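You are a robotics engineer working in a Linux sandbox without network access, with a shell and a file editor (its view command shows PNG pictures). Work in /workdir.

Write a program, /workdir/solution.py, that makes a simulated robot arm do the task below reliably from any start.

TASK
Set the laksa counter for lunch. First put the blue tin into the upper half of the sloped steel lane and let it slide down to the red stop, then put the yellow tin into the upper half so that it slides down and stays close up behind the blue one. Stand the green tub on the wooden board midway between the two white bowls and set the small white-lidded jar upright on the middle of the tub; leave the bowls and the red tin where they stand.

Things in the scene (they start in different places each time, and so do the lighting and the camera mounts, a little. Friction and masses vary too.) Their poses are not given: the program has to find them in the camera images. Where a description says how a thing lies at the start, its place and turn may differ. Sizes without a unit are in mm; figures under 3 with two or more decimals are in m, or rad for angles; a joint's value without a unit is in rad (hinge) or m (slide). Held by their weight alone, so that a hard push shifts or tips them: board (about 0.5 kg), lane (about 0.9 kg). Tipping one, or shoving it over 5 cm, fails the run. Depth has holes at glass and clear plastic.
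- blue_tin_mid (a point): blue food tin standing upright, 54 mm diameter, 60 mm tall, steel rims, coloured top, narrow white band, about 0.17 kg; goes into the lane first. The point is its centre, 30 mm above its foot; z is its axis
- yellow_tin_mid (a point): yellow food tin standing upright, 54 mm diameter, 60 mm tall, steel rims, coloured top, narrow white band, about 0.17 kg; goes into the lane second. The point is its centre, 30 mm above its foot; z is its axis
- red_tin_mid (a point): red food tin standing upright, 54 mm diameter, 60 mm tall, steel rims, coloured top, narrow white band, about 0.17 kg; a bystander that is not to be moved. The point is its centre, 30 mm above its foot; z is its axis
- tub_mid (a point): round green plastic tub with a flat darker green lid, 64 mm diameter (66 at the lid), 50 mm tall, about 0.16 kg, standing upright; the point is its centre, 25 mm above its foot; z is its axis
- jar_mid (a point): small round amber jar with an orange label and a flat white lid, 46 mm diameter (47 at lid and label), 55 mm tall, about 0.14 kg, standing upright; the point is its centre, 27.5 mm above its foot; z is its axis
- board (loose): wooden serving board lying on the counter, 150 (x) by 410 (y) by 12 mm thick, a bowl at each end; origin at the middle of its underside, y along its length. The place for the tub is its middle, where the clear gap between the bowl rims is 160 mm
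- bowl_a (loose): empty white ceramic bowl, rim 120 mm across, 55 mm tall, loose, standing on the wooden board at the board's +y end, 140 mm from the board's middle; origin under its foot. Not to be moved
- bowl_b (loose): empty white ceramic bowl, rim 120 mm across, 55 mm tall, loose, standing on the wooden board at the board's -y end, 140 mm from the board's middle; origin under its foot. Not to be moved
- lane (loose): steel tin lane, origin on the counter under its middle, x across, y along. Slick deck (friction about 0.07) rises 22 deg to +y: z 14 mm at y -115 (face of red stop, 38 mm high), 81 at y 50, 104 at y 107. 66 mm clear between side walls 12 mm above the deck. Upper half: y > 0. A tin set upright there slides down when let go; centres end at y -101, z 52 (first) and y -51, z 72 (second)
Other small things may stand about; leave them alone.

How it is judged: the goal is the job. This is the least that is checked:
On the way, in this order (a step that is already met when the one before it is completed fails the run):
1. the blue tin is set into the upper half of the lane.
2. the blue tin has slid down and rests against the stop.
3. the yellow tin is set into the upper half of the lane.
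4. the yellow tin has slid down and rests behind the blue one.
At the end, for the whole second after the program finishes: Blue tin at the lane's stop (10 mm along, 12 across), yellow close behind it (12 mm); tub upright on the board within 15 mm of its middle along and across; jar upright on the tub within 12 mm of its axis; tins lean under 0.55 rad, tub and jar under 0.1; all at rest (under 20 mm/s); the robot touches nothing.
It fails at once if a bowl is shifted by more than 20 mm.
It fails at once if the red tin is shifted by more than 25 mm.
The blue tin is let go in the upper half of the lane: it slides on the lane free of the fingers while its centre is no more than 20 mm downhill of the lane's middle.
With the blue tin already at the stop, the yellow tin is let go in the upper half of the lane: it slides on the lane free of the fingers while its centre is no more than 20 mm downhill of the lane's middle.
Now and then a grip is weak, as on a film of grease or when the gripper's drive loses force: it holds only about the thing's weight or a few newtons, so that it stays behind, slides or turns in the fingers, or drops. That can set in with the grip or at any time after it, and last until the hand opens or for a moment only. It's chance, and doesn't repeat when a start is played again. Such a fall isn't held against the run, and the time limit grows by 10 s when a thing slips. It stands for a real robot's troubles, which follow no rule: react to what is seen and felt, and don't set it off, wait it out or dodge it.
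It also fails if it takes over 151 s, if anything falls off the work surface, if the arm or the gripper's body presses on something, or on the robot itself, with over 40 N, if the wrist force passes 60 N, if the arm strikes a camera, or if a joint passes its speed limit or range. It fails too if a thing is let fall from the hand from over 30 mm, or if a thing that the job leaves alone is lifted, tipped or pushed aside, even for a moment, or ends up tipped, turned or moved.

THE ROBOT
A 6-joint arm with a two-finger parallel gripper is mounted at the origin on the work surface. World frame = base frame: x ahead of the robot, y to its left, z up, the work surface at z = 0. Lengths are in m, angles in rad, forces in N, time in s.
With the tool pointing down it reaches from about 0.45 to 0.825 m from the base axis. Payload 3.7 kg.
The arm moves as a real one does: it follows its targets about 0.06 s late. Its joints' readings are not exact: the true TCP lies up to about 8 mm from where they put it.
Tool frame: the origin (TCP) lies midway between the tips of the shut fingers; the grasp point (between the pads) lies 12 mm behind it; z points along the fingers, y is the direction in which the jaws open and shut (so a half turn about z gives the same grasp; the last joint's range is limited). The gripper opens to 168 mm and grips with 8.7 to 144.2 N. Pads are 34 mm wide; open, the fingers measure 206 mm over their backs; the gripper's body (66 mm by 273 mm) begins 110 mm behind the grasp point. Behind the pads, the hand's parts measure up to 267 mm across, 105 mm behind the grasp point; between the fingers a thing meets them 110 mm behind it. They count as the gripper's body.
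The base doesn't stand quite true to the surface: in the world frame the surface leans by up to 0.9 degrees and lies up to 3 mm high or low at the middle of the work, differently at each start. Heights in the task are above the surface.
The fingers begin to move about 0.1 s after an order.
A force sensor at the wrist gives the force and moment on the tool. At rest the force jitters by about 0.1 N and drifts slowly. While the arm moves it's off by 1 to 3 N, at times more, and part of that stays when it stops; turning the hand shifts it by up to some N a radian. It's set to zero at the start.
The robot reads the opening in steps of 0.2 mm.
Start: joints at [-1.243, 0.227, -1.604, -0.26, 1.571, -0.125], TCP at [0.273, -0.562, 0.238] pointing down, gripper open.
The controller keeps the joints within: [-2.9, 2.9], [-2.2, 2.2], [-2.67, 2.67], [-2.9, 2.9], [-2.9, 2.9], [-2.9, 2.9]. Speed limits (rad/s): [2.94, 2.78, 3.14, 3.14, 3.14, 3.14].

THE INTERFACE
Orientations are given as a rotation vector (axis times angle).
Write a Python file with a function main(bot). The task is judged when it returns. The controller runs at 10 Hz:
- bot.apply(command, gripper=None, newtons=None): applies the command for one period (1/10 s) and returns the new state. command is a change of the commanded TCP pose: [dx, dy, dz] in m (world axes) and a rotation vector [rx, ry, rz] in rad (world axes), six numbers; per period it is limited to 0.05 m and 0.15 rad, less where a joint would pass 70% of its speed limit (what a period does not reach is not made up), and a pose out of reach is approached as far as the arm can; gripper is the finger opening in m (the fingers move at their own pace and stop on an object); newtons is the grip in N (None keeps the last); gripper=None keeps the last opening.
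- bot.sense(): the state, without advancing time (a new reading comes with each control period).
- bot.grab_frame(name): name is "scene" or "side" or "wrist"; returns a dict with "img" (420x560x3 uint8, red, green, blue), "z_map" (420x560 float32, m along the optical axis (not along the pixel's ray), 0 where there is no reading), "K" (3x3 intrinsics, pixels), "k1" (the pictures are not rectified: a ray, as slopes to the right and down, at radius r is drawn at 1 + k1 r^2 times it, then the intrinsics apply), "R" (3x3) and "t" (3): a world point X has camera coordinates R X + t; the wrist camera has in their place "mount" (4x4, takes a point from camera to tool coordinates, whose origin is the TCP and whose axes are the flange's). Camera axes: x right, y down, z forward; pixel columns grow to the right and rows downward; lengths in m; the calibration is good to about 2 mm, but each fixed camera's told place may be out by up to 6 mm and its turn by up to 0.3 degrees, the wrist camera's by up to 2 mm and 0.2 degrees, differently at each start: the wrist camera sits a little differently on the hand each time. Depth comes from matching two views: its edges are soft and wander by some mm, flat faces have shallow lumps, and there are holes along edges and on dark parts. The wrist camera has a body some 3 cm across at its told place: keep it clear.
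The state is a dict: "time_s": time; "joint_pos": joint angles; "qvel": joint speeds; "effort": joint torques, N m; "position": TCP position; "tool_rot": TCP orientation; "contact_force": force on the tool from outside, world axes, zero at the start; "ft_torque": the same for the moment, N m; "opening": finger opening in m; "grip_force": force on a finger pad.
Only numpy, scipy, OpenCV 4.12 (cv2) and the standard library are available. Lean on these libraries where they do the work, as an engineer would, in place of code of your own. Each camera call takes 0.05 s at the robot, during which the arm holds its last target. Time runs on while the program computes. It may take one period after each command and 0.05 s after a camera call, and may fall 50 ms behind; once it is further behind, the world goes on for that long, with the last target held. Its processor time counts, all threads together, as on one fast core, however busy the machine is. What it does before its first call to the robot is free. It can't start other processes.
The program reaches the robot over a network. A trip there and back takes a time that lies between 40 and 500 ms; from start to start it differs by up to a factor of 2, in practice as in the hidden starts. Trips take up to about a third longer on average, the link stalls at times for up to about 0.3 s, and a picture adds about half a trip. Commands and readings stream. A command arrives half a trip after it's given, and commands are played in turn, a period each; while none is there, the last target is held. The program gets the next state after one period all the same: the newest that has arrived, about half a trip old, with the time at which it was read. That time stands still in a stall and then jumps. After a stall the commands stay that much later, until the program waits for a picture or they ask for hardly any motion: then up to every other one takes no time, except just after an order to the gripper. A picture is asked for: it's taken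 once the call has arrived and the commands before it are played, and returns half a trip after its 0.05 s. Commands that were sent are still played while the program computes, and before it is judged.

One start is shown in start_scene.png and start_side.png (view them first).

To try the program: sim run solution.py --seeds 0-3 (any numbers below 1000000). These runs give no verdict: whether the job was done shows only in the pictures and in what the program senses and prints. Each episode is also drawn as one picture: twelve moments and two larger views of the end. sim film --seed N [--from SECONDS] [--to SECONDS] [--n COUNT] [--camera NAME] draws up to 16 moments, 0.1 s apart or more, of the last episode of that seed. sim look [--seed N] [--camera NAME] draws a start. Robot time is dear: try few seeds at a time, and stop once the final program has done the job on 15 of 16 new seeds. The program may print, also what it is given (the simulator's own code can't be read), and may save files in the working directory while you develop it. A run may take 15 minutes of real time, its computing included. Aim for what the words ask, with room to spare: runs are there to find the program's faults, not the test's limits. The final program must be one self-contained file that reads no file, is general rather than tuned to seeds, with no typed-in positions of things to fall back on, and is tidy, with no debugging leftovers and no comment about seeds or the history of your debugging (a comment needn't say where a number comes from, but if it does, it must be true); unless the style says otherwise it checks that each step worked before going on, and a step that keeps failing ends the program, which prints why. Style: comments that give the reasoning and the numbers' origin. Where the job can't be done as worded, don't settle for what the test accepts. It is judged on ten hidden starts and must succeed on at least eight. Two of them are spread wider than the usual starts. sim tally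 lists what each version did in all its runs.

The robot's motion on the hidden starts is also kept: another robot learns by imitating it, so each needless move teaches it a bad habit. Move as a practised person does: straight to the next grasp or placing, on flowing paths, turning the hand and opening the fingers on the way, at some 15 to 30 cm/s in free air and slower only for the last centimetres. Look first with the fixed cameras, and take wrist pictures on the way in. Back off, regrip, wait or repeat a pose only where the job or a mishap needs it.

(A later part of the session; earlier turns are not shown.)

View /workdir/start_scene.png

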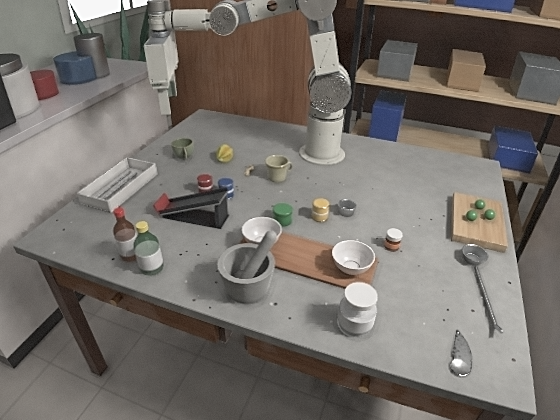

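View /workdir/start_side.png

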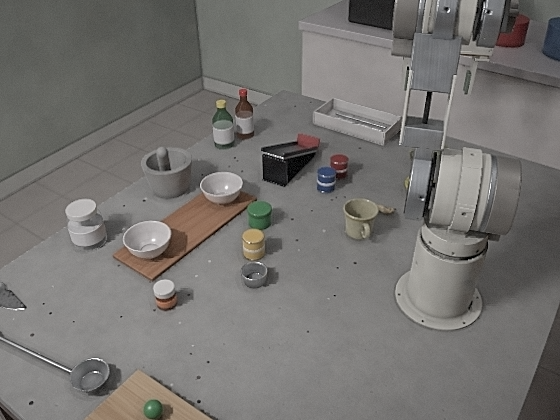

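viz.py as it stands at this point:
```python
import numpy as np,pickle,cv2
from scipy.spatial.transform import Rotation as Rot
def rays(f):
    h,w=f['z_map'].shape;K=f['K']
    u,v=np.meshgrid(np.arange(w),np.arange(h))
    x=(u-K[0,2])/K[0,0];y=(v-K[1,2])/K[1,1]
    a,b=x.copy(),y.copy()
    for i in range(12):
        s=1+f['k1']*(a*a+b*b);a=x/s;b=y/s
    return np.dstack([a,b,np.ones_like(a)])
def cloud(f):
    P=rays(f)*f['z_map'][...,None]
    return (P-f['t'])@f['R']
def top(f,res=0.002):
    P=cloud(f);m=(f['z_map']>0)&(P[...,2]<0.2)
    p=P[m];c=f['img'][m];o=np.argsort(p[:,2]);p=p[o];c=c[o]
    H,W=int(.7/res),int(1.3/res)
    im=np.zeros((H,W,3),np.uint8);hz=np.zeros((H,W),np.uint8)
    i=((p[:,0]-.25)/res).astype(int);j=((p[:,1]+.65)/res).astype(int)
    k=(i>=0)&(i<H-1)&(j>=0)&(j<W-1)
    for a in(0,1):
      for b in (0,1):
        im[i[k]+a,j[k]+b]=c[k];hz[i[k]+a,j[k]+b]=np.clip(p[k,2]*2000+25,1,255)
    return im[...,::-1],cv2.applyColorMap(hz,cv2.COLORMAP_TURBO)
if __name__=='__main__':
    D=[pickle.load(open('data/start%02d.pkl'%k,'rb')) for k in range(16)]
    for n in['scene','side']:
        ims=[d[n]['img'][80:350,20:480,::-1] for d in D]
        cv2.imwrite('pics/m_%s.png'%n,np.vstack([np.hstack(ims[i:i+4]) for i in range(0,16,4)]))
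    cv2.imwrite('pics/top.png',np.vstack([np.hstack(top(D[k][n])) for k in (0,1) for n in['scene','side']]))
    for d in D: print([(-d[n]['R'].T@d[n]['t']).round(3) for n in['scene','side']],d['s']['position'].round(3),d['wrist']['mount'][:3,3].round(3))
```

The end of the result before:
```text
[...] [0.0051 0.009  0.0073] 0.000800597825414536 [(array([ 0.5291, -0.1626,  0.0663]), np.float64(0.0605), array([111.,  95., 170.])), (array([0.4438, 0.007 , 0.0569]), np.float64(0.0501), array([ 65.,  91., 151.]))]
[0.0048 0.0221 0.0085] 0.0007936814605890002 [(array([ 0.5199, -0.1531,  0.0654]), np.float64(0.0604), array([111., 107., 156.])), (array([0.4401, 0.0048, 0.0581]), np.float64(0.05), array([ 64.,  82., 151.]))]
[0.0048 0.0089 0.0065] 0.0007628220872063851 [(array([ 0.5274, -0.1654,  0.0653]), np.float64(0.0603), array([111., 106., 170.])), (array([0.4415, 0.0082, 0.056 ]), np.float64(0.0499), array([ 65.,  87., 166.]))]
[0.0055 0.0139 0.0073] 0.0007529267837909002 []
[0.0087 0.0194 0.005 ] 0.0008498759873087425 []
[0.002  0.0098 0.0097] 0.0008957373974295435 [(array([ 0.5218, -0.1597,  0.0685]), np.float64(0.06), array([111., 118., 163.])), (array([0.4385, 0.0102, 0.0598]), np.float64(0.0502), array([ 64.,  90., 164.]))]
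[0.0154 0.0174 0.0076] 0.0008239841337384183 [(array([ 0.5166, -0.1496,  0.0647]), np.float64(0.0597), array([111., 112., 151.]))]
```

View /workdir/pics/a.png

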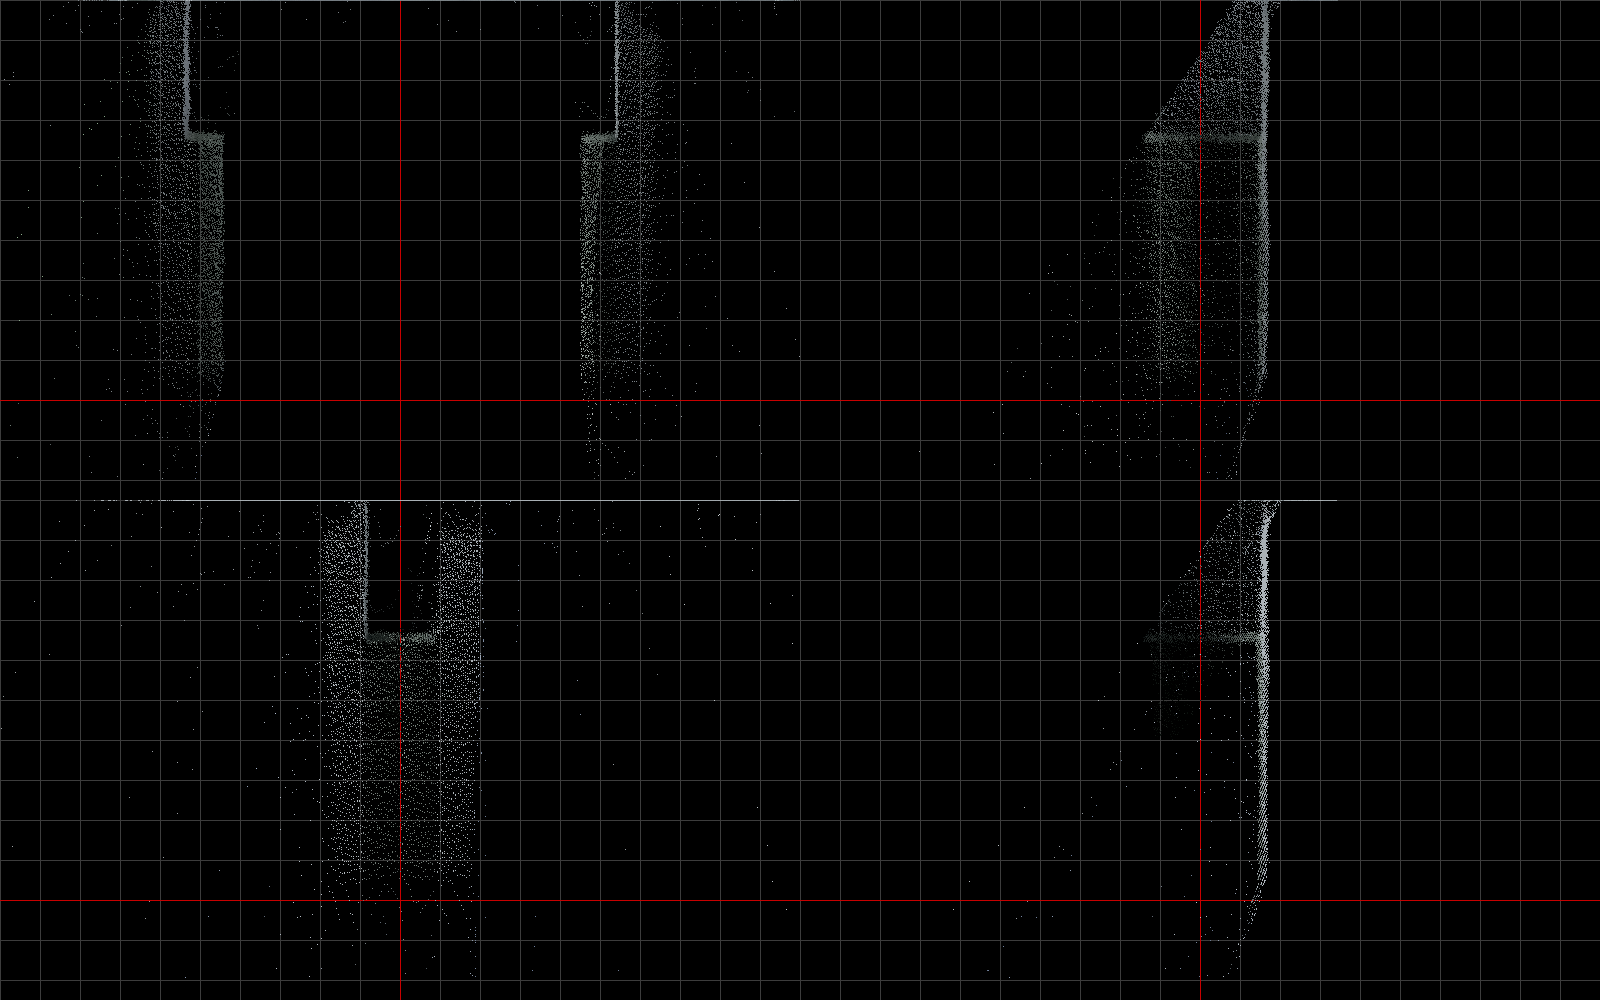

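```bash
cd /workdir; cat > t1.py <<'E'
import pickle,numpy as np,cv2
from viz import *
log,fr=pickle.load(open('data/ex1.pkl','rb'))
def W(k):
    f=fr[k];w=f['wrist'];s=f['s'];Rt=Rot.from_rotvec(s['tool_rot']).as_matrix()
    Pt=(rays(w)*w['z_map'][...,None])@w['mount'][:3,:3].T+w['mount'][:3,3]
    Pw=Pt@Rt.T+s['position'];p=Pw[(w['z_map']>0)&(abs(Pw[...,2])<.013)]
    for t in(.006,.003,.002,.002):
        A=np.c_[p[:,:2],np.ones(len(p))];c=np.linalg.lstsq(A,p[:,2],rcond=None)[0];r=p[:,2]-A@c;p=p[abs(r)<t]
    Pw[...,2]-=Pw[...,:2]@c[:2]+c[2]
    m=(w['z_map']>0)&(Pt[...,2]>.02)
    return Pw[m],w['img'][m][:,::-1]
def plot(a,b,c,s=3000):
    im=np.full((400,800,3),255,np.uint8);im[350::-s//100]=220;im[:,400::s//100]=220;im[:,400::-s//100]=220;im[350]=(0,0,200);im[:,400]=(0,0,200)
    im[np.clip(350-b*s,0,399).astype(int),np.clip(400+a*s,0,799).astype(int)]=c*.8;return im
p,c=W(2);m=(abs(p[:,0]-.64)<.065)&(abs(p[:,1]+.15)<.15)&(p[:,2]>.012)&(p[:,2]<.13)
from scipy.spatial import cKDTree
q=p[m];cc=c[m];k=cKDTree(q).query(q,8)[0][:,-1]<.003;q=q[k];cc=cc[k]
r=cv2.minAreaRect((q[:,:2]*1000).astype('f4'));print(r)
a=np.radians(r[2] if r[1][0]<r[1][1] else r[2]-90);u=np.array([np.cos(a),np.sin(a)]);v=np.array([-u[1],u[0]])
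d=q[:,:2]-np.array(r[0])/1000;x=d@u;y=d@v
I=[plot(y,q[:,2],cc),plot(x,q[:,2]-.0606-.404*y+.02,cc,8000),plot(y,x+.05,cc)]
p,c=W(5);m=(np.hypot(p[:,0]-.6,p[:,1]-.37)<.08)&(p[:,2]>.062)&(p[:,2]<.07)&(p[:,0]>.52);q=p[m]
s=np.linalg.lstsq(np.c_[2*q[:,:2],np.ones(len(q))],(q[:,:2]**2).sum(1),rcond=None)[0];print(s)
rr=np.hypot(*(p[:,:2]-s[:2]).T);m=rr<.09;I.append(plot(rr[m],p[m,2],c[m],4000))
D=[pickle.load(open('data/start%02d.pkl'%k,'rb')) for k in (1,2)]
z=[cv2.resize(d['side']['img'][170:330,130:370,::-1],(600,400),interpolation=cv2.INTER_NEAREST) for d in D]+[cv2.resize(fr[2]['wrist']['img'][0:260,0:260,::-1],(400,400))]
cv2.imwrite('pics/a.png',np.vstack([np.hstack(I[:2]),np.hstack(I[2:]),np.hstack(z)]))
np.set_printoptions(linewidth=200,suppress=True,precision=3)
for d,(j,i) in zip(D,((225,289),(206,291))):
    f=d['side'];print(cv2.cvtColor(f['img'],cv2.COLOR_RGB2HSV)[i-16:i+16,j].T,(cloud(f)[i-16:i+16,j,2]*1000).round())
    print('board',cv2.cvtColor(f['img'],cv2.COLOR_RGB2HSV)[265,150:160].T)
E
python3 t1.py
```

View /workdir/pics/a.png

```text
((638.1875, -149.55978393554688), (78.15425109863281, 241.1510467529297), 4.408164978027344)
[ 0.60489884  0.39323452 -0.51738773]
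[[ 20  30  38  30  38  38  30  30  30  30  30  30  38  30  38  30  30  25  19  11   9   9   8   8   9   8   8   8   9   9   9  11]
 [  9   5   6   5   7   7   7   5   7   5   7   7   7   6   6  11  15  18  24  32 140 243 172 149 114 122 110 124 113  93 117 108]
 [ 82 164 158 156 149 148 151 146 149 148 151 150 155 160 159  90  69  83  86  87  31  22  40  53  76  73  79  64  61  55  35  26]] [894.  54.  57.  59.  57.  57.  57.  55.  53.  57.  58.  56.  54.  54.  55.  47.  48.  43.  41.  38. 894. 894. 894. 894.  22.  18.  13.  12.  10. 894. 894. 894.]
board [[ 15  20  10  15  15  15  15  20  15  20]
 [  5   7   7   5   5   5   5   7   5   7]
 [109 107 109 107 108 109 104 107 107 110]]
[[  6   7   4   4   8   4   8   8   4   4   8   8   4   8   4   7   7   6   6   8   8   9   8   9   9   9   9   9   9   8   8   8]
 [ 23  16   9   9  10   9  10  10   9   9  10  10   9  10  10  11  12  14  18  24  49 195 188 189  93 119 122 115 105  95 149 108]
 [109 141 217 208 202 201 200 198 198 199 199 199 200 201 204 215 199 182 196 214 157  55  72  89 208 180 178 179 173 153  72  71]] [  4.   6.   8.  23.  39.  51.  53.  55.  57.  57.  55.  59.  55.  59.  59.  56.  52.  54.  50.  48.  42. 915. 915. 915.  30.  25.  23.  20.  18.  13. 915. 915.]
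board [[ 12  12  12  12  12  12  12  12  12  12]
 [ 99 102  98  98  98  98  97  97  99  97]
 [157 153 158 158 158 158 160 161 157 157]]
```

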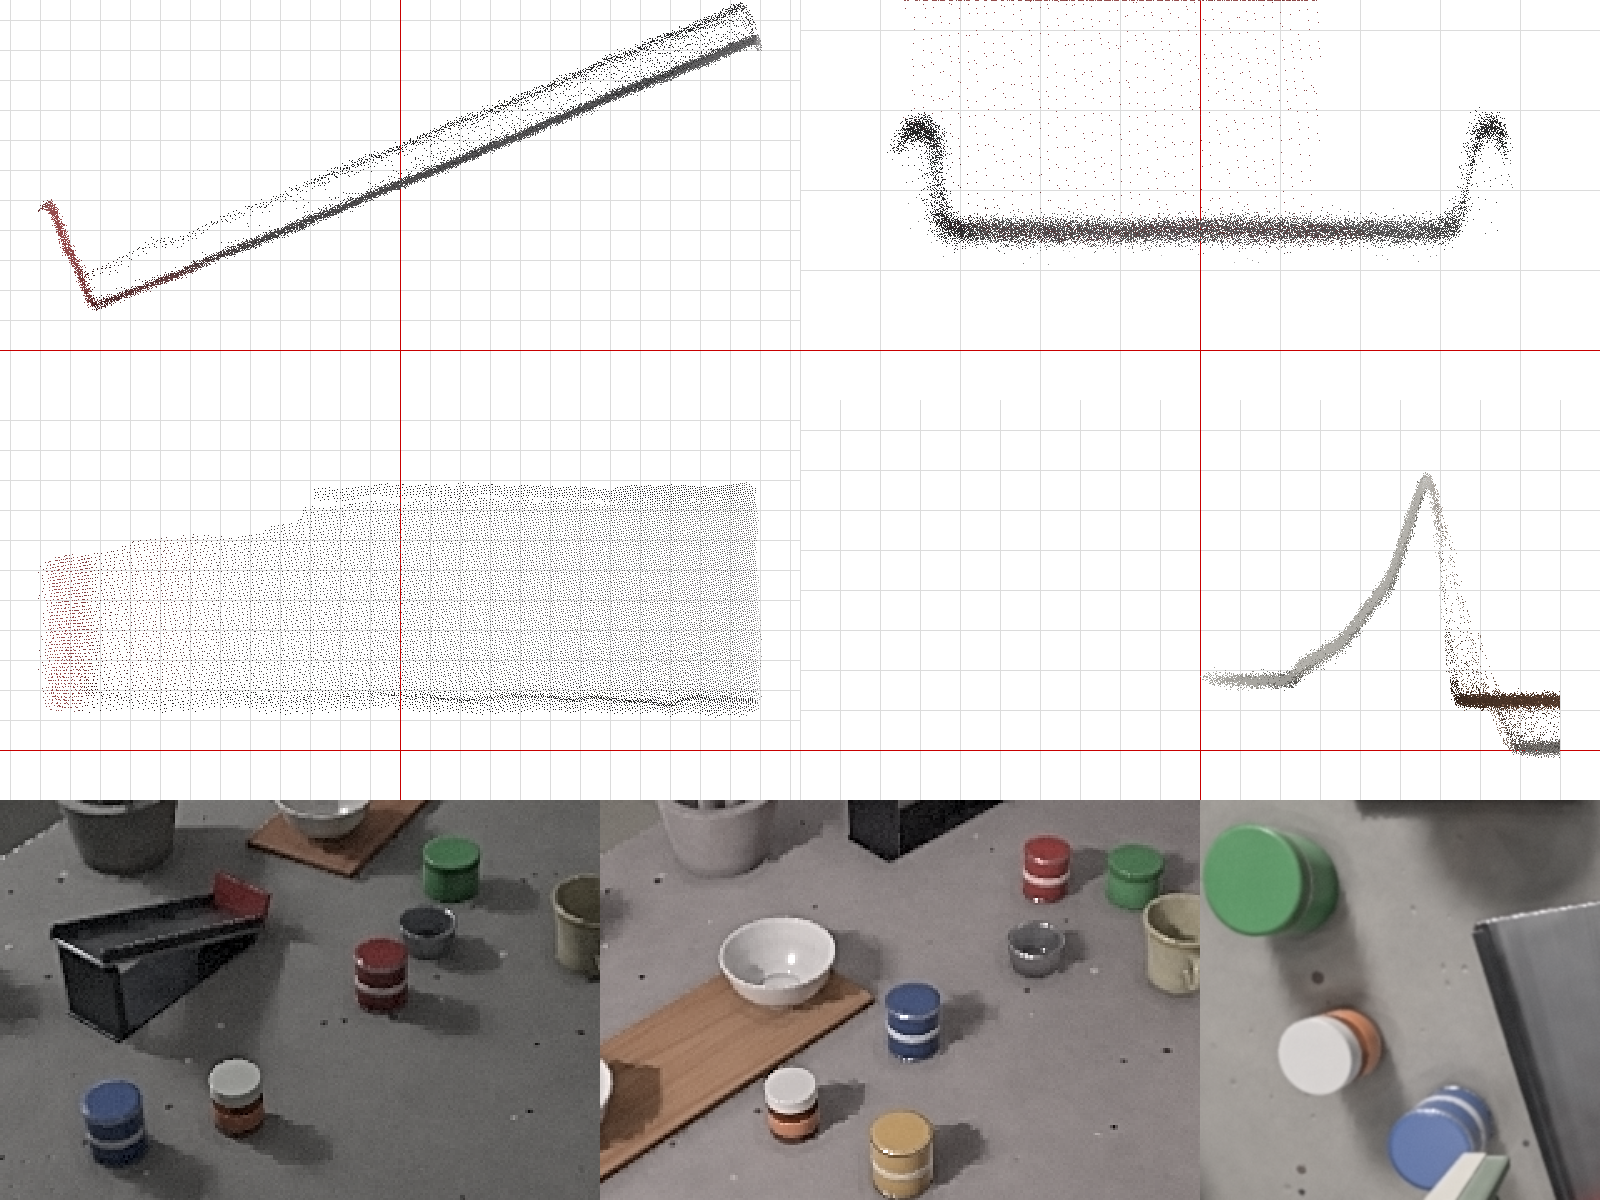

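```bash
cd /workdir; cat > part1.py <<'E'
"""Set the laksa counter: two tins down the lane, the tub on the board, the jar on the tub.

The fixed cameras find everything to about a centimetre. That is too coarse for the lane (6 mm of
play a side), so one wrist picture is taken on the way in to each grasp and each placing. Before a
placing that picture shows both the held thing and its place, so the errors of the joint readings
and of the camera mount cancel, and a thing that has slid in the fingers is measured as it is.

Lengths are in m. Positions are (x, y, height above the counter); only Arm knows about the base's
lean. A hand pose is six numbers: the TCP, the hand's turn about its own axis, and the x and y of
the rotation vector that then leans it away from pointing straight down.
"""
from collections import namedtuple
from functools import lru_cache

import cv2
import numpy as np
from numpy.linalg import norm
from scipy.optimize import least_squares
from scipy.spatial import cKDTree
from scipy.spatial.transform import Rotation

cv2.setNumThreads(1)  # all threads' time counts, so more of them gain nothing

UP = np.array([0.0, 0.0, 1.0])

# Sizes are the task's. The hues (OpenCV's 0..180) bracket those read off the pictures: blue 111,
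# yellow 21, green 65, the jar's label 9.
Thing = namedtuple("Thing", "name radius height hues")
BLUE = Thing("blue tin", 0.027, 0.060, (100, 125))
YELLOW = Thing("yellow tin", 0.027, 0.060, (15, 30))
TUB = Thing("green tub", 0.0325, 0.050, (52, 80))
JAR = Thing("jar", 0.0235, 0.055, (5, 14))
WOOD_HUES = (4, 17)
RED_HUES = (172, 4)

LANE_SLOPE = np.radians(22)
DECK_AT_MIDDLE = 0.0606  # the task's deck heights (14, 81, 104 mm), taken at the lane's y = 0
BOARD_TOP = 0.012
BOWL_OFFSET = 0.140
# Inside of a bowl on the board, (radius, height above the counter), read off wrist depth.
BOWL_PROFILE = np.array([[0, 0.018], [0.022, 0.018], [0.036, 0.028], [0.047, 0.042], [0.057, 0.067]])

Lie = namedtuple("Lie", "centre axis")  # how a round thing lies; the axis points to its top


class Mishap(Exception):
    """A step went wrong in a way that another try may mend."""


class GiveUp(Exception):
    """The job can't be finished."""


# ---------------------------------------------------------------------------------------- geometry

def unit(v):
    return v / norm(v)


def wrap(angle):
    return (angle + np.pi) % (2 * np.pi) - np.pi


def heading(angle):
    return np.array([np.cos(angle), np.sin(angle), 0.0])


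def angle_between(a, b):
    return np.arccos(np.clip(a @ b, -1, 1))


def smoothstep(u):
    u = np.clip(u, 0, 1)
    return u * u * (3 - 2 * u)


def swing(a, b):
    """The least rotation that takes direction a to direction b."""
    return Rotation.align_vectors([b], [a])[0].as_matrix()


def outside(*excess):
    """Signed distance to a box, given how far each coordinate lies beyond its half size."""
    return np.sqrt(sum(np.maximum(e, 0) ** 2 for e in excess)) + np.minimum(np.maximum.reduce(excess), 0)


def axial_radial(points, lie):
    offset = points - lie.centre
    axial = offset @ lie.axis
    return axial, norm(offset - axial[:, None] * lie.axis, axis=1)


def cylinder_distance(points, thing, lie):
    axial, radial = axial_radial(points, lie)
    return outside(radial - thing.radius, abs(axial) - thing.height / 2)


def deck_frame(lane):
    """Middle of the deck and its axes (columns: across, uphill, normal); lane = (x, y, turn)."""
    return np.r_[lane[:2], DECK_AT_MIDDLE], Rotation.from_euler("ZX", [lane[2], LANE_SLOPE]).as_matrix()


def lane_distance(points, lane):
    """Distance to the deck and side walls (5 mm thick in wrist depth); both run from y -115 to 107."""
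    origin, axes = deck_frame(lane)
    across, uphill, normal = ((points - origin) @ axes).T
    ends = abs(uphill + 0.004) - 0.120
    deck = outside(abs(across) - 0.038, ends, abs(normal))
    walls = outside(abs(abs(across) - 0.0355) - 0.0025, ends, abs(normal - 0.006) - 0.006)
    return np.minimum(deck, abs(walls))


def tin_in_lane(lane, y):
    """How a tin stands on the deck when its centre is at the lane's y."""
    origin, axes = deck_frame(lane)
    half = BLUE.height / 2
    uphill = (y + half * np.sin(LANE_SLOPE)) / np.cos(LANE_SLOPE)
    return Lie(origin + axes @ [0, uphill, half], axes[:, 2])


def bowls_distance(points, board):
    """Distance to the inside of the nearer bowl; board = (x, y, direction of its length)."""
    offset = points - np.r_[board[:2], 0]
    radial = np.hypot(abs(offset @ heading(board[2])) - BOWL_OFFSET, offset @ heading(board[2] + np.pi / 2))
    section = np.c_[radial, offset[:, 2]][:, None] - BOWL_PROFILE[:-1]
    edges = np.diff(BOWL_PROFILE, axis=0)
    share = np.clip((section * edges).sum(2) / (edges ** 2).sum(1), 0, 1)
    return norm(section - share[..., None] * edges, axis=2).min(1)


def thin(points, count):
    return points[np.linspace(0, len(points) - 1, min(count, len(points))).astype(int)]


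def fit(distances, starts, noise):
    """Refine the best of the starts, ignoring outliers. Returns it and the share of points that fit."""
    start = min(starts, key=lambda s: np.arctan((distances(s) / (2 * noise)) ** 2).sum())
    best = least_squares(distances, start, loss="cauchy", f_scale=noise, x_scale="jac", ftol=1e-4, max_nfev=25)
    return best.x, np.mean(abs(best.fun) < 2 * noise)


# ------------------------------------------------------------------------------------------ seeing

@lru_cache(maxsize=None)
def pixel_rays(shape, fx, fy, cx, cy, k1):
    """The ray (at unit depth) of every pixel, with the lens's distortion undone."""
    rows, columns = np.indices(shape, dtype=np.float32)
    x, y = (columns - cx) / fx, (rows - cy) / fy
    drawn, stretch = x * x + y * y, 1.0
    for _ in range(6):
        stretch = 1 + k1 * drawn / stretch ** 2
    return np.dstack([x / stretch, y / stretch, np.ones_like(x)])


class View:
    """One picture as coloured points, with heights taken from the counter as this picture shows it."""

    def __init__(self, frame, state=None):
        self.K, self.k1, depth = frame["K"], float(frame["k1"]), frame["z_map"]
        if state is None:
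            self.axes, self.eye = frame["R"].T, -frame["R"].T @ frame["t"]
        else:
            hand = Rotation.from_rotvec(state["tool_rot"]).as_matrix()
            self.axes = hand @ frame["mount"][:3, :3]
            self.eye = state["position"] + hand @ frame["mount"][:3, 3]
        self.noise = 0.003 if state is None else 0.001  # depth scatter, roughly

        # Soft depth edges leave veils of points in mid-air, which lie nearly along the rays.
        window = np.ones((3, 3), np.uint8)
        self.nearest = cv2.erode(depth, window)
        step = cv2.dilate(depth, window) - cv2.erode(np.where(depth > 0, depth, np.float32(9)), window)
        good = (depth > 0) & (step < 8 * depth / self.K[0, 0])
        if state is not None:
            good[1::2] = False  # the wrist picture has points to spare
        lens = (float(self.K[i]) for i in ((0, 0), (1, 1), (0, 2), (1, 2)))
        rays = pixel_rays(depth.shape, *lens, self.k1)[good] @ self.axes.T
        points = self.eye + rays * depth[good][:, None]
        self.image = cv2.cvtColor(frame["img"], cv2.COLOR_RGB2HSV)

        # Keep the neighbourhood of the work, without the robot's base and hand.
        reach = np.hypot(points[:, 0], points[:, 1])
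        keep = (reach > 0.2) & (reach < 1.05) & (points[:, 0] > 0) & (abs(points[:, 2] - 0.1) < 0.13)
        if state is not None:
            tool = (points - state["position"]) @ hand
            keep &= hand_distance(tool, state["opening"]) > 0.003
            self.in_tool = tool[keep]
        self.points, self.hsv = points[keep], self.image[good][keep]
        # The area a pixel covers on a level face.
        self.area = (depth[good][keep] / self.K[0, 0]) ** 2 / np.maximum(-rays[keep, 2], 0.2)
        self.level = self._fit_counter()
        self.points[:, 2] -= self.points[:, :2] @ self.level[:2] + self.level[2]
        self.height = self.points[:, 2]
        self.counter_brightness = np.median(self.hsv[abs(self.height) < 0.004, 2])

    def _fit_counter(self):
        """The plane z = a x + b y + c of the grey counter."""
        grey = thin(self.points[(abs(self.points[:, 2]) < 0.03) & (self.hsv[:, 1] < 50)], 3000)
        terms = np.c_[grey[:, :2], np.ones(len(grey))]
        plane = np.array([0, 0, np.median(grey[:, 2])])
        for band in (0.010, 0.006, 2 * self.noise, 2 * self.noise):
            near = abs(grey[:, 2] - terms @ plane) < band
            plane = np.linalg.lstsq(terms[near], grey[near, 2], rcond=None)[0]
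        return plane

    def coloured(self, hues):
        return has_hue(self.hsv, hues)

    def white(self):
        """Judged against the counter, since the lighting varies."""
        return (self.hsv[:, 1] < 45) & (self.hsv[:, 2] > 1.1 * self.counter_brightness)

    def near(self, place, radius):
        return np.hypot(self.points[:, 0] - place[0], self.points[:, 1] - place[1]) < radius

    def project(self, points):
        """Pixels (rows, columns) and depths of points, and which of them are in the picture."""
        lifted = points + np.outer(points[:, :2] @ self.level[:2] + self.level[2], UP)
        camera = (lifted - self.eye) @ self.axes
        slopes = camera[:, :2] / np.maximum(camera[:, 2:], 1e-3)
        spread = (slopes ** 2).sum(1, keepdims=True)
        pixels = np.rint(slopes * (1 + self.k1 * np.minimum(spread, 2)) * np.diag(self.K)[:2] + self.K[:2, 2])
        inside = np.clip(pixels, 0, np.array(self.nearest.shape[::-1]) - 1).astype(int)
        return (inside[:, 1], inside[:, 0]), camera[:, 2], (inside == pixels).all(1)

    def sees_through(self, points, margin):
        pixels, depth, shown = self.project(points)
        return shown & (self.nearest[pixels] > depth + margin)


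def has_hue(hsv, hues):
    return ((hsv[:, 0].astype(int) - hues[0]) % 180 <= (hues[1] - hues[0]) % 180) & (hsv[:, 1] > 60)


CELL = 0.004  # of the plan views; the fixed cameras' pixels are about this coarse
PLAN_CORNER = np.array([0.0, -1.0])
PLAN_SHAPE = (250, 500)
PLAN_PLACES = PLAN_CORNER + CELL * (np.dstack(np.indices(PLAN_SHAPE)) + 0.5)
IN_REACH = abs(norm(PLAN_PLACES, axis=2) - 0.63) < 0.25  # the arm's reach and some 6 cm either way


def plan_view(view, chosen, height=None):
    """How much of each cell the chosen points cover. A known height replaces their noisy depth."""
    points = view.points[chosen]
    if height is not None:
        points = view.eye + (points - view.eye) * ((view.eye[2] - height) / (view.eye[2] - points[:, 2:]))
    cells = np.ravel_multi_index(((points[:, :2] - PLAN_CORNER) / CELL).astype(int).T, PLAN_SHAPE, mode="clip")
    cover = np.bincount(cells, view.area[chosen], np.prod(PLAN_SHAPE)) / CELL ** 2
    return cover.reshape(PLAN_SHAPE).astype(np.float32)


def ring_mean(plan, inner, outer):
    size = int(outer / CELL)
    radius = CELL * np.hypot(*np.mgrid[-size:size + 1, -size:size + 1])
    ring = ((radius >= inner) & (radius <= outer)).astype(np.float32)
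    return cv2.filter2D(plan, -1, ring / ring.sum())


def peaks(score, count):
    """Places and values of the highest local maxima of a plan view."""
    tops = (score == cv2.dilate(score, np.ones((15, 15), np.uint8))) & (score > 0.01)
    order = np.argsort(-score[tops])[:count]
    return list(zip(PLAN_PLACES[tops][order], score[tops][order]))


def find_standing(views, thing):
    """Look for the thing's top: a disc of its colour and size, at its height, with air around it."""
    score = np.zeros(PLAN_SHAPE, np.float32)
    for view in views:
        level = abs(view.height - thing.height) < 0.009
        colour = view.white() if thing is JAR else view.coloured(thing.hues)
        top = plan_view(view, level & colour, thing.height)
        match = ring_mean(top, 0, thing.radius) - 2 * ring_mean(top, thing.radius + 0.008, thing.radius + 0.024)
        score += np.maximum(match, 0)
        if thing is JAR:  # much is white here; the label tells the jar from the rest
            label = plan_view(view, view.coloured(JAR.hues) & (abs(view.height - 0.030) < 0.011))
            score += np.minimum(ring_mean(label, 0, 0.035), 0.15) * (match > 0.3)
    found = peaks(score * IN_REACH, 1)
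    if not found or found[0][1] < 0.5:  # half a top in one of the pictures
        raise GiveUp(f"the {thing.name} is not to be seen")
    return Lie(np.r_[found[0][0], thing.height / 2], UP)


def find_lane(views):
    """Try every red patch as the stop, with the deck running off from it in every direction."""
    red = sum(plan_view(v, v.coloured(RED_HUES) & (abs(v.height - 0.035) < 0.025)) for v in views)
    steel = np.vstack([v.points[(v.height > 0.02) & (v.hsv[:, 1] < 80) & ~v.white()] for v in views])
    tries = []
    for stop, _ in peaks(ring_mean(red, 0, 0.035), 5):
        around = steel[norm(steel[:, :2] - stop, axis=1) < 0.26][::3]
        for turn in np.arange(-np.pi, np.pi, 0.08):
            lane = np.r_[stop + 0.122 * heading(turn + np.pi / 2)[:2], turn]  # the stop's face is at y -122
            tries.append((np.sum(lane_distance(around, lane) < 0.006), lane))
    count, lane = max(tries, key=lambda t: t[0], default=(0, None))
    if count < 60:
        raise GiveUp("the lane is not to be seen")
    return lane


def fit_lane(view, lane):
    """The lane as this picture shows it, or None."""
    points = view.points[view.near(lane, 0.15) & (view.height > 0.016) & (view.hsv[:, 1] < 80)]
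    points = thin(points[lane_distance(points, lane) < 0.02], 900)
    if len(points) < 100:
        return None
    across, along = heading(lane[2]), heading(lane[2] + np.pi / 2)
    starts = [lane + a * across + b * along for a in np.arange(-4, 5) * 0.004 for b in np.arange(-2, 3) * 0.008]
    lane, share = fit(lambda p: lane_distance(points, p), starts, view.noise)
    return lane if share > 0.5 else None


def find_board(views):
    """The board's middle is the patch of wood, 12 mm up, that has a bowl on either side."""
    wood = sum(plan_view(v, v.coloured(WOOD_HUES) & (abs(v.height - BOARD_TOP) < 0.007), BOARD_TOP) for v in views)
    wood = ring_mean(wood, 0, 0.06)
    walls = sum(plan_view(v, (v.hsv[:, 1] < 45) & (abs(v.height - 0.052) < 0.014)) for v in views)
    walls = np.minimum(cv2.blur(walls, (3, 3)), 1)
    rings = peaks(ring_mean(walls, 0.044, 0.060) - ring_mean(walls, 0, 0.030), 8)
    pairs = [(score_a + score_b, a, b) for i, (a, score_a) in enumerate(rings) for b, score_b in rings[:i]
             if abs(norm(a - b) - 2 * BOWL_OFFSET) < 0.025
             and wood[tuple((((a + b) / 2 - PLAN_CORNER) / CELL).astype(int))] > 0.4]
    if not pairs:
        raise GiveUp("the board with its two bowls is not to be seen")
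    _, a, b = max(pairs, key=lambda p: p[0])
    return np.r_[(a + b) / 2, np.arctan2(*(a - b)[::-1])]


def fit_board(view, board):
    """The board's middle and direction from the bowls as this picture shows them, or None."""
    points = view.points[view.near(board, 0.22) & (abs(view.height - 0.045) < 0.02) & (view.hsv[:, 1] < 45)]
    points = thin(points, 3000)
    points = thin(points[bowls_distance(points, board) < 0.018], 600)
    if len(points) < 100:
        return None
    # One bowl alone says nothing about the direction, which then stays as it was.
    both = abs(np.mean((points[:, :2] - board[:2]) @ heading(board[2])[:2] > 0) - 0.5) < 0.4
    free = 3 if both else 2
    found, share = fit(lambda p: bowls_distance(points, np.r_[p, board[free:]]), [board[:free]], 1.5 * view.noise)
    return np.r_[found, board[free:]] if share > 0.5 else None


def fit_cylinder(points, thing, guess, noise, hold_axis=False):
    """The thing's lie that suits the points best, and the share of them that lie on it."""
    sideways = swing(UP, guess.axis)[:, :2]

    def lie(p):
        return Lie(guess.centre + p[:3], guess.axis if hold_axis else unit(guess.axis + sideways @ p[3:]))

    def distances(p):
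        # The faint pull to the guess settles whatever the points leave open.
        return np.r_[cylinder_distance(points, thing, lie(p)), 0.05 * p[:3], 0.001 * p[3:]]

    found, share = fit(distances, [np.zeros(3 if hold_axis else 5)], noise)
    return lie(found), share


def surface_of(view, thing):
    """Which points have the thing's colours. Those low enough to be the board are left out."""
    colour = view.coloured(thing.hues)
    if thing is JAR:  # the side of the lid may be shaded to below the counter's brightness
        colour |= (view.hsv[:, 1] < 45) & (view.hsv[:, 2] > 0.7 * view.counter_brightness)
    return colour & (view.height > BOARD_TOP + 0.004)


def fit_near(view, thing, guess, hold_axis=True, slack=0.02):
    """The thing's lie if the picture shows it about as guessed, else None."""
    points = view.points[surface_of(view, thing) & view.near(guess.centre, 0.07)]
    points = thin(points[cylinder_distance(points, thing, guess) < slack], 500)
    if len(points) < 60:
        return None
    lie, share = fit_cylinder(points, thing, guess, view.noise, hold_axis)
    return lie if share > 0.7 else None


# ---------------------------------------------------------------------------------------- the hand

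def hand_distance(tool, opening):
    """Distance from points in the tool's frame to the fingers, the gripper's body and the camera.

    Sizes are the task's. The body is taken 1 cm wider all round, as the tall things it may meet are
    known from the fixed cameras only. The camera's place is that of its told mount.
    """
    x, y, z = np.moveaxis(tool, -1, 0)
    fingers = outside(abs(x) - 0.017, abs(abs(y) - opening / 2 - 0.010) - 0.010, abs(z + 0.06) - 0.06)
    body = outside(abs(x) - 0.043, abs(y) - 0.147, abs(z + 0.215) - 0.100)
    camera = np.sqrt((x - 0.096) ** 2 + (y - 0.021) ** 2 + (z + 0.221) ** 2) - 0.035
    return np.minimum(np.minimum(fingers, body), camera)
E
cat > t2.py <<'E'
from part1 import *
import part1,pickle,time,glob
np.set_printoptions(suppress=True,precision=3,linewidth=200)
pk=part1.peaks
last=[]
def spy(s,c):
    if c==1: last.append([round(float(v),2) for _,v in pk(s,2)])
    return pk(s,c)
part1.peaks=spy
ims=[]
for f in sorted(glob.glob('data/start*')):
    d=pickle.load(open(f,'rb'));t=time.process_time();last.clear()
    V=[View(d['scene']),View(d['side'])];t1=time.process_time()-t
    L=[find_standing(V,th) for th in(BLUE,YELLOW,TUB,JAR)]
    lane=find_lane(V);ls=[fit_lane(v,lane) for v in V]
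    b=find_board(V);bs=[fit_board(v,b) for v in V]
    print(f[-6:-4],'%.2f %.2f'%(t1,time.process_time()-t),last,np.array([norm(l.centre[:2]) for l in L]),*ls,'|',*bs)
    im=d['side']['img'][...,::-1].copy()
    P=np.array([l.centre+UP*l.centre[2] for l in L]+[tin_in_lane(ls[1],y).centre-.03*tin_in_lane(ls[1],y).axis for y in(-.1,.045)]+[np.r_[bs[1][:2],.012]])
    (r,c),_,_=V[1].project(P)
    for a,b_,n in zip(r,c,'BYTJ...'): cv2.circle(im,(int(b_),int(a)),2,(255,0,255),-1);cv2.putText(im,n,(int(b_)+8,int(a)),0,.5,(0,255,255))
    ims.append(im[90:370,60:440])
cv2.imwrite('pics/a.png',np.vstack([np.hstack(ims[i:i+4]) for i in range(0,16,4)]))
for v in V:
  for c in([.84,-.35],[.85,-.27],[.83,.02],[.85,.32]): print(c,np.sort(v.height[v.near(c,.06)])[-3:])
log,fr=pickle.load(open('data/ex1.pkl','rb'))
d=pickle.load(open('data/start00.pkl','rb'));V=[View(d['scene']),View(d['side'])];lane=fit_lane(V[1],find_lane(V));b=fit_board(V[1],find_board(V));L={th:find_standing(V,th) for th in(BLUE,YELLOW,TUB,JAR)}
for f in fr[:7]:
    t=time.process_time();v=View(f['wrist'],f['s']);t1=time.process_time();l=fit_lane(v,lane);t2=time.process_time()
    print('%.3f %.3f'%(t1-t,t2-t1),l,fit_board(v,b),[(lambda r:r and r.centre)(fit_near(v,th,L[th])) for th in L])
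E
OMP_NUM_THREADS=1 OPENBLAS_NUM_THREADS=1 python3 t2.py
```

View /workdir/pics/a.png

```text
00 0.09 0.39 [[1.16], [1.31, 0.13], [1.36, 0.17], [1.54, 0.8]] [0.549 0.615 0.438 0.468] [ 0.624 -0.144  0.072] [ 0.631 -0.125  0.055] | [0.581 0.248 1.451] [0.586 0.249 1.449]
01 0.07 0.36 [[1.02], [0.84, 0.13], [1.28, 0.3], [1.42, 0.78]] [0.626 0.644 0.483 0.518] [ 0.625  0.171 -0.023] [ 0.622  0.173 -0.045] | [ 0.662 -0.278 -1.472] [ 0.658 -0.28  -1.452]
02 0.05 0.31 [[1.29], [1.27, 0.09], [1.34, 0.2], [1.56, 0.57]] [0.462 0.453 0.437 0.553] [ 0.679 -0.19  -0.109] [ 0.692 -0.178 -0.169] | [ 0.59   0.327 -1.67 ] [ 0.6    0.33  -1.674]
03 0.04 0.25 [[1.03], [1.09, 0.03], [1.02, 0.21], [1.38, 0.73]] [0.515 0.44  0.588 0.561] [ 0.659  0.173 -0.082] [ 0.655  0.175 -0.089] | [ 0.592 -0.19   1.598] [ 0.589 -0.189  1.587]
04 0.05 0.26 [[1.11], [1.2, 0.02], [1.25, 0.18], [1.45, 0.71]] [0.504 0.519 0.526 0.609] [ 0.617 -0.218 -0.092] [ 0.618 -0.208 -0.11 ] | [0.582 0.215 1.456] [0.585 0.219 1.466]
05 0.06 0.34 [[0.93], [0.76, 0.46], [1.14, 0.25], [1.01, 0.67]] [0.561 0.481 0.469 0.442] [ 0.66   0.216 -0.129] [ 0.655  0.221 -0.125] | [ 0.594 -0.322  1.52 ] [ 0.588 -0.32   1.526]
06 0.07 0.29 [[0.98], [0.98, 0.1], [1.16, 0.17], [1.33, 0.73]] [0.511 0.494 0.509 0.623] [ 0.603 -0.224 -0.049] [ 0.599 -0.205 -0.125] | [ 0.669  0.185 -1.589] [ 0.664  0.189 -1.593]
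07 0.05 0.35 [[0.87], [1.33, 0.4], [1.43, 0.21], [1.73, 0.75]] [0.612 0.448 0.45  0.493] [0.518 0.316 0.11 ] [0.526 0.322 0.104] | [ 0.585 -0.088  1.492] [ 0.597 -0.087  1.502]
08 0.07 0.34 [[0.79], [0.91, 0.29], [0.96, 0.19], [0.99, 0.62]] [0.419 0.48  0.584 0.423] [ 0.553 -0.187 -0.026] [ 0.541 -0.186 -0.06 ] | [0.661 0.216 1.645] [0.649 0.209 1.635]
Traceback (most recent call last):
  File "/workdir/t2.py", line 15, in <module>
    lane=find_lane(V);ls=[fit_lane(v,lane) for v in V]
  File "/workdir/part1.py", line 295, in find_lane
    raise GiveUp("the lane is not to be seen")
part1.GiveUp: the lane is not to be seen
```

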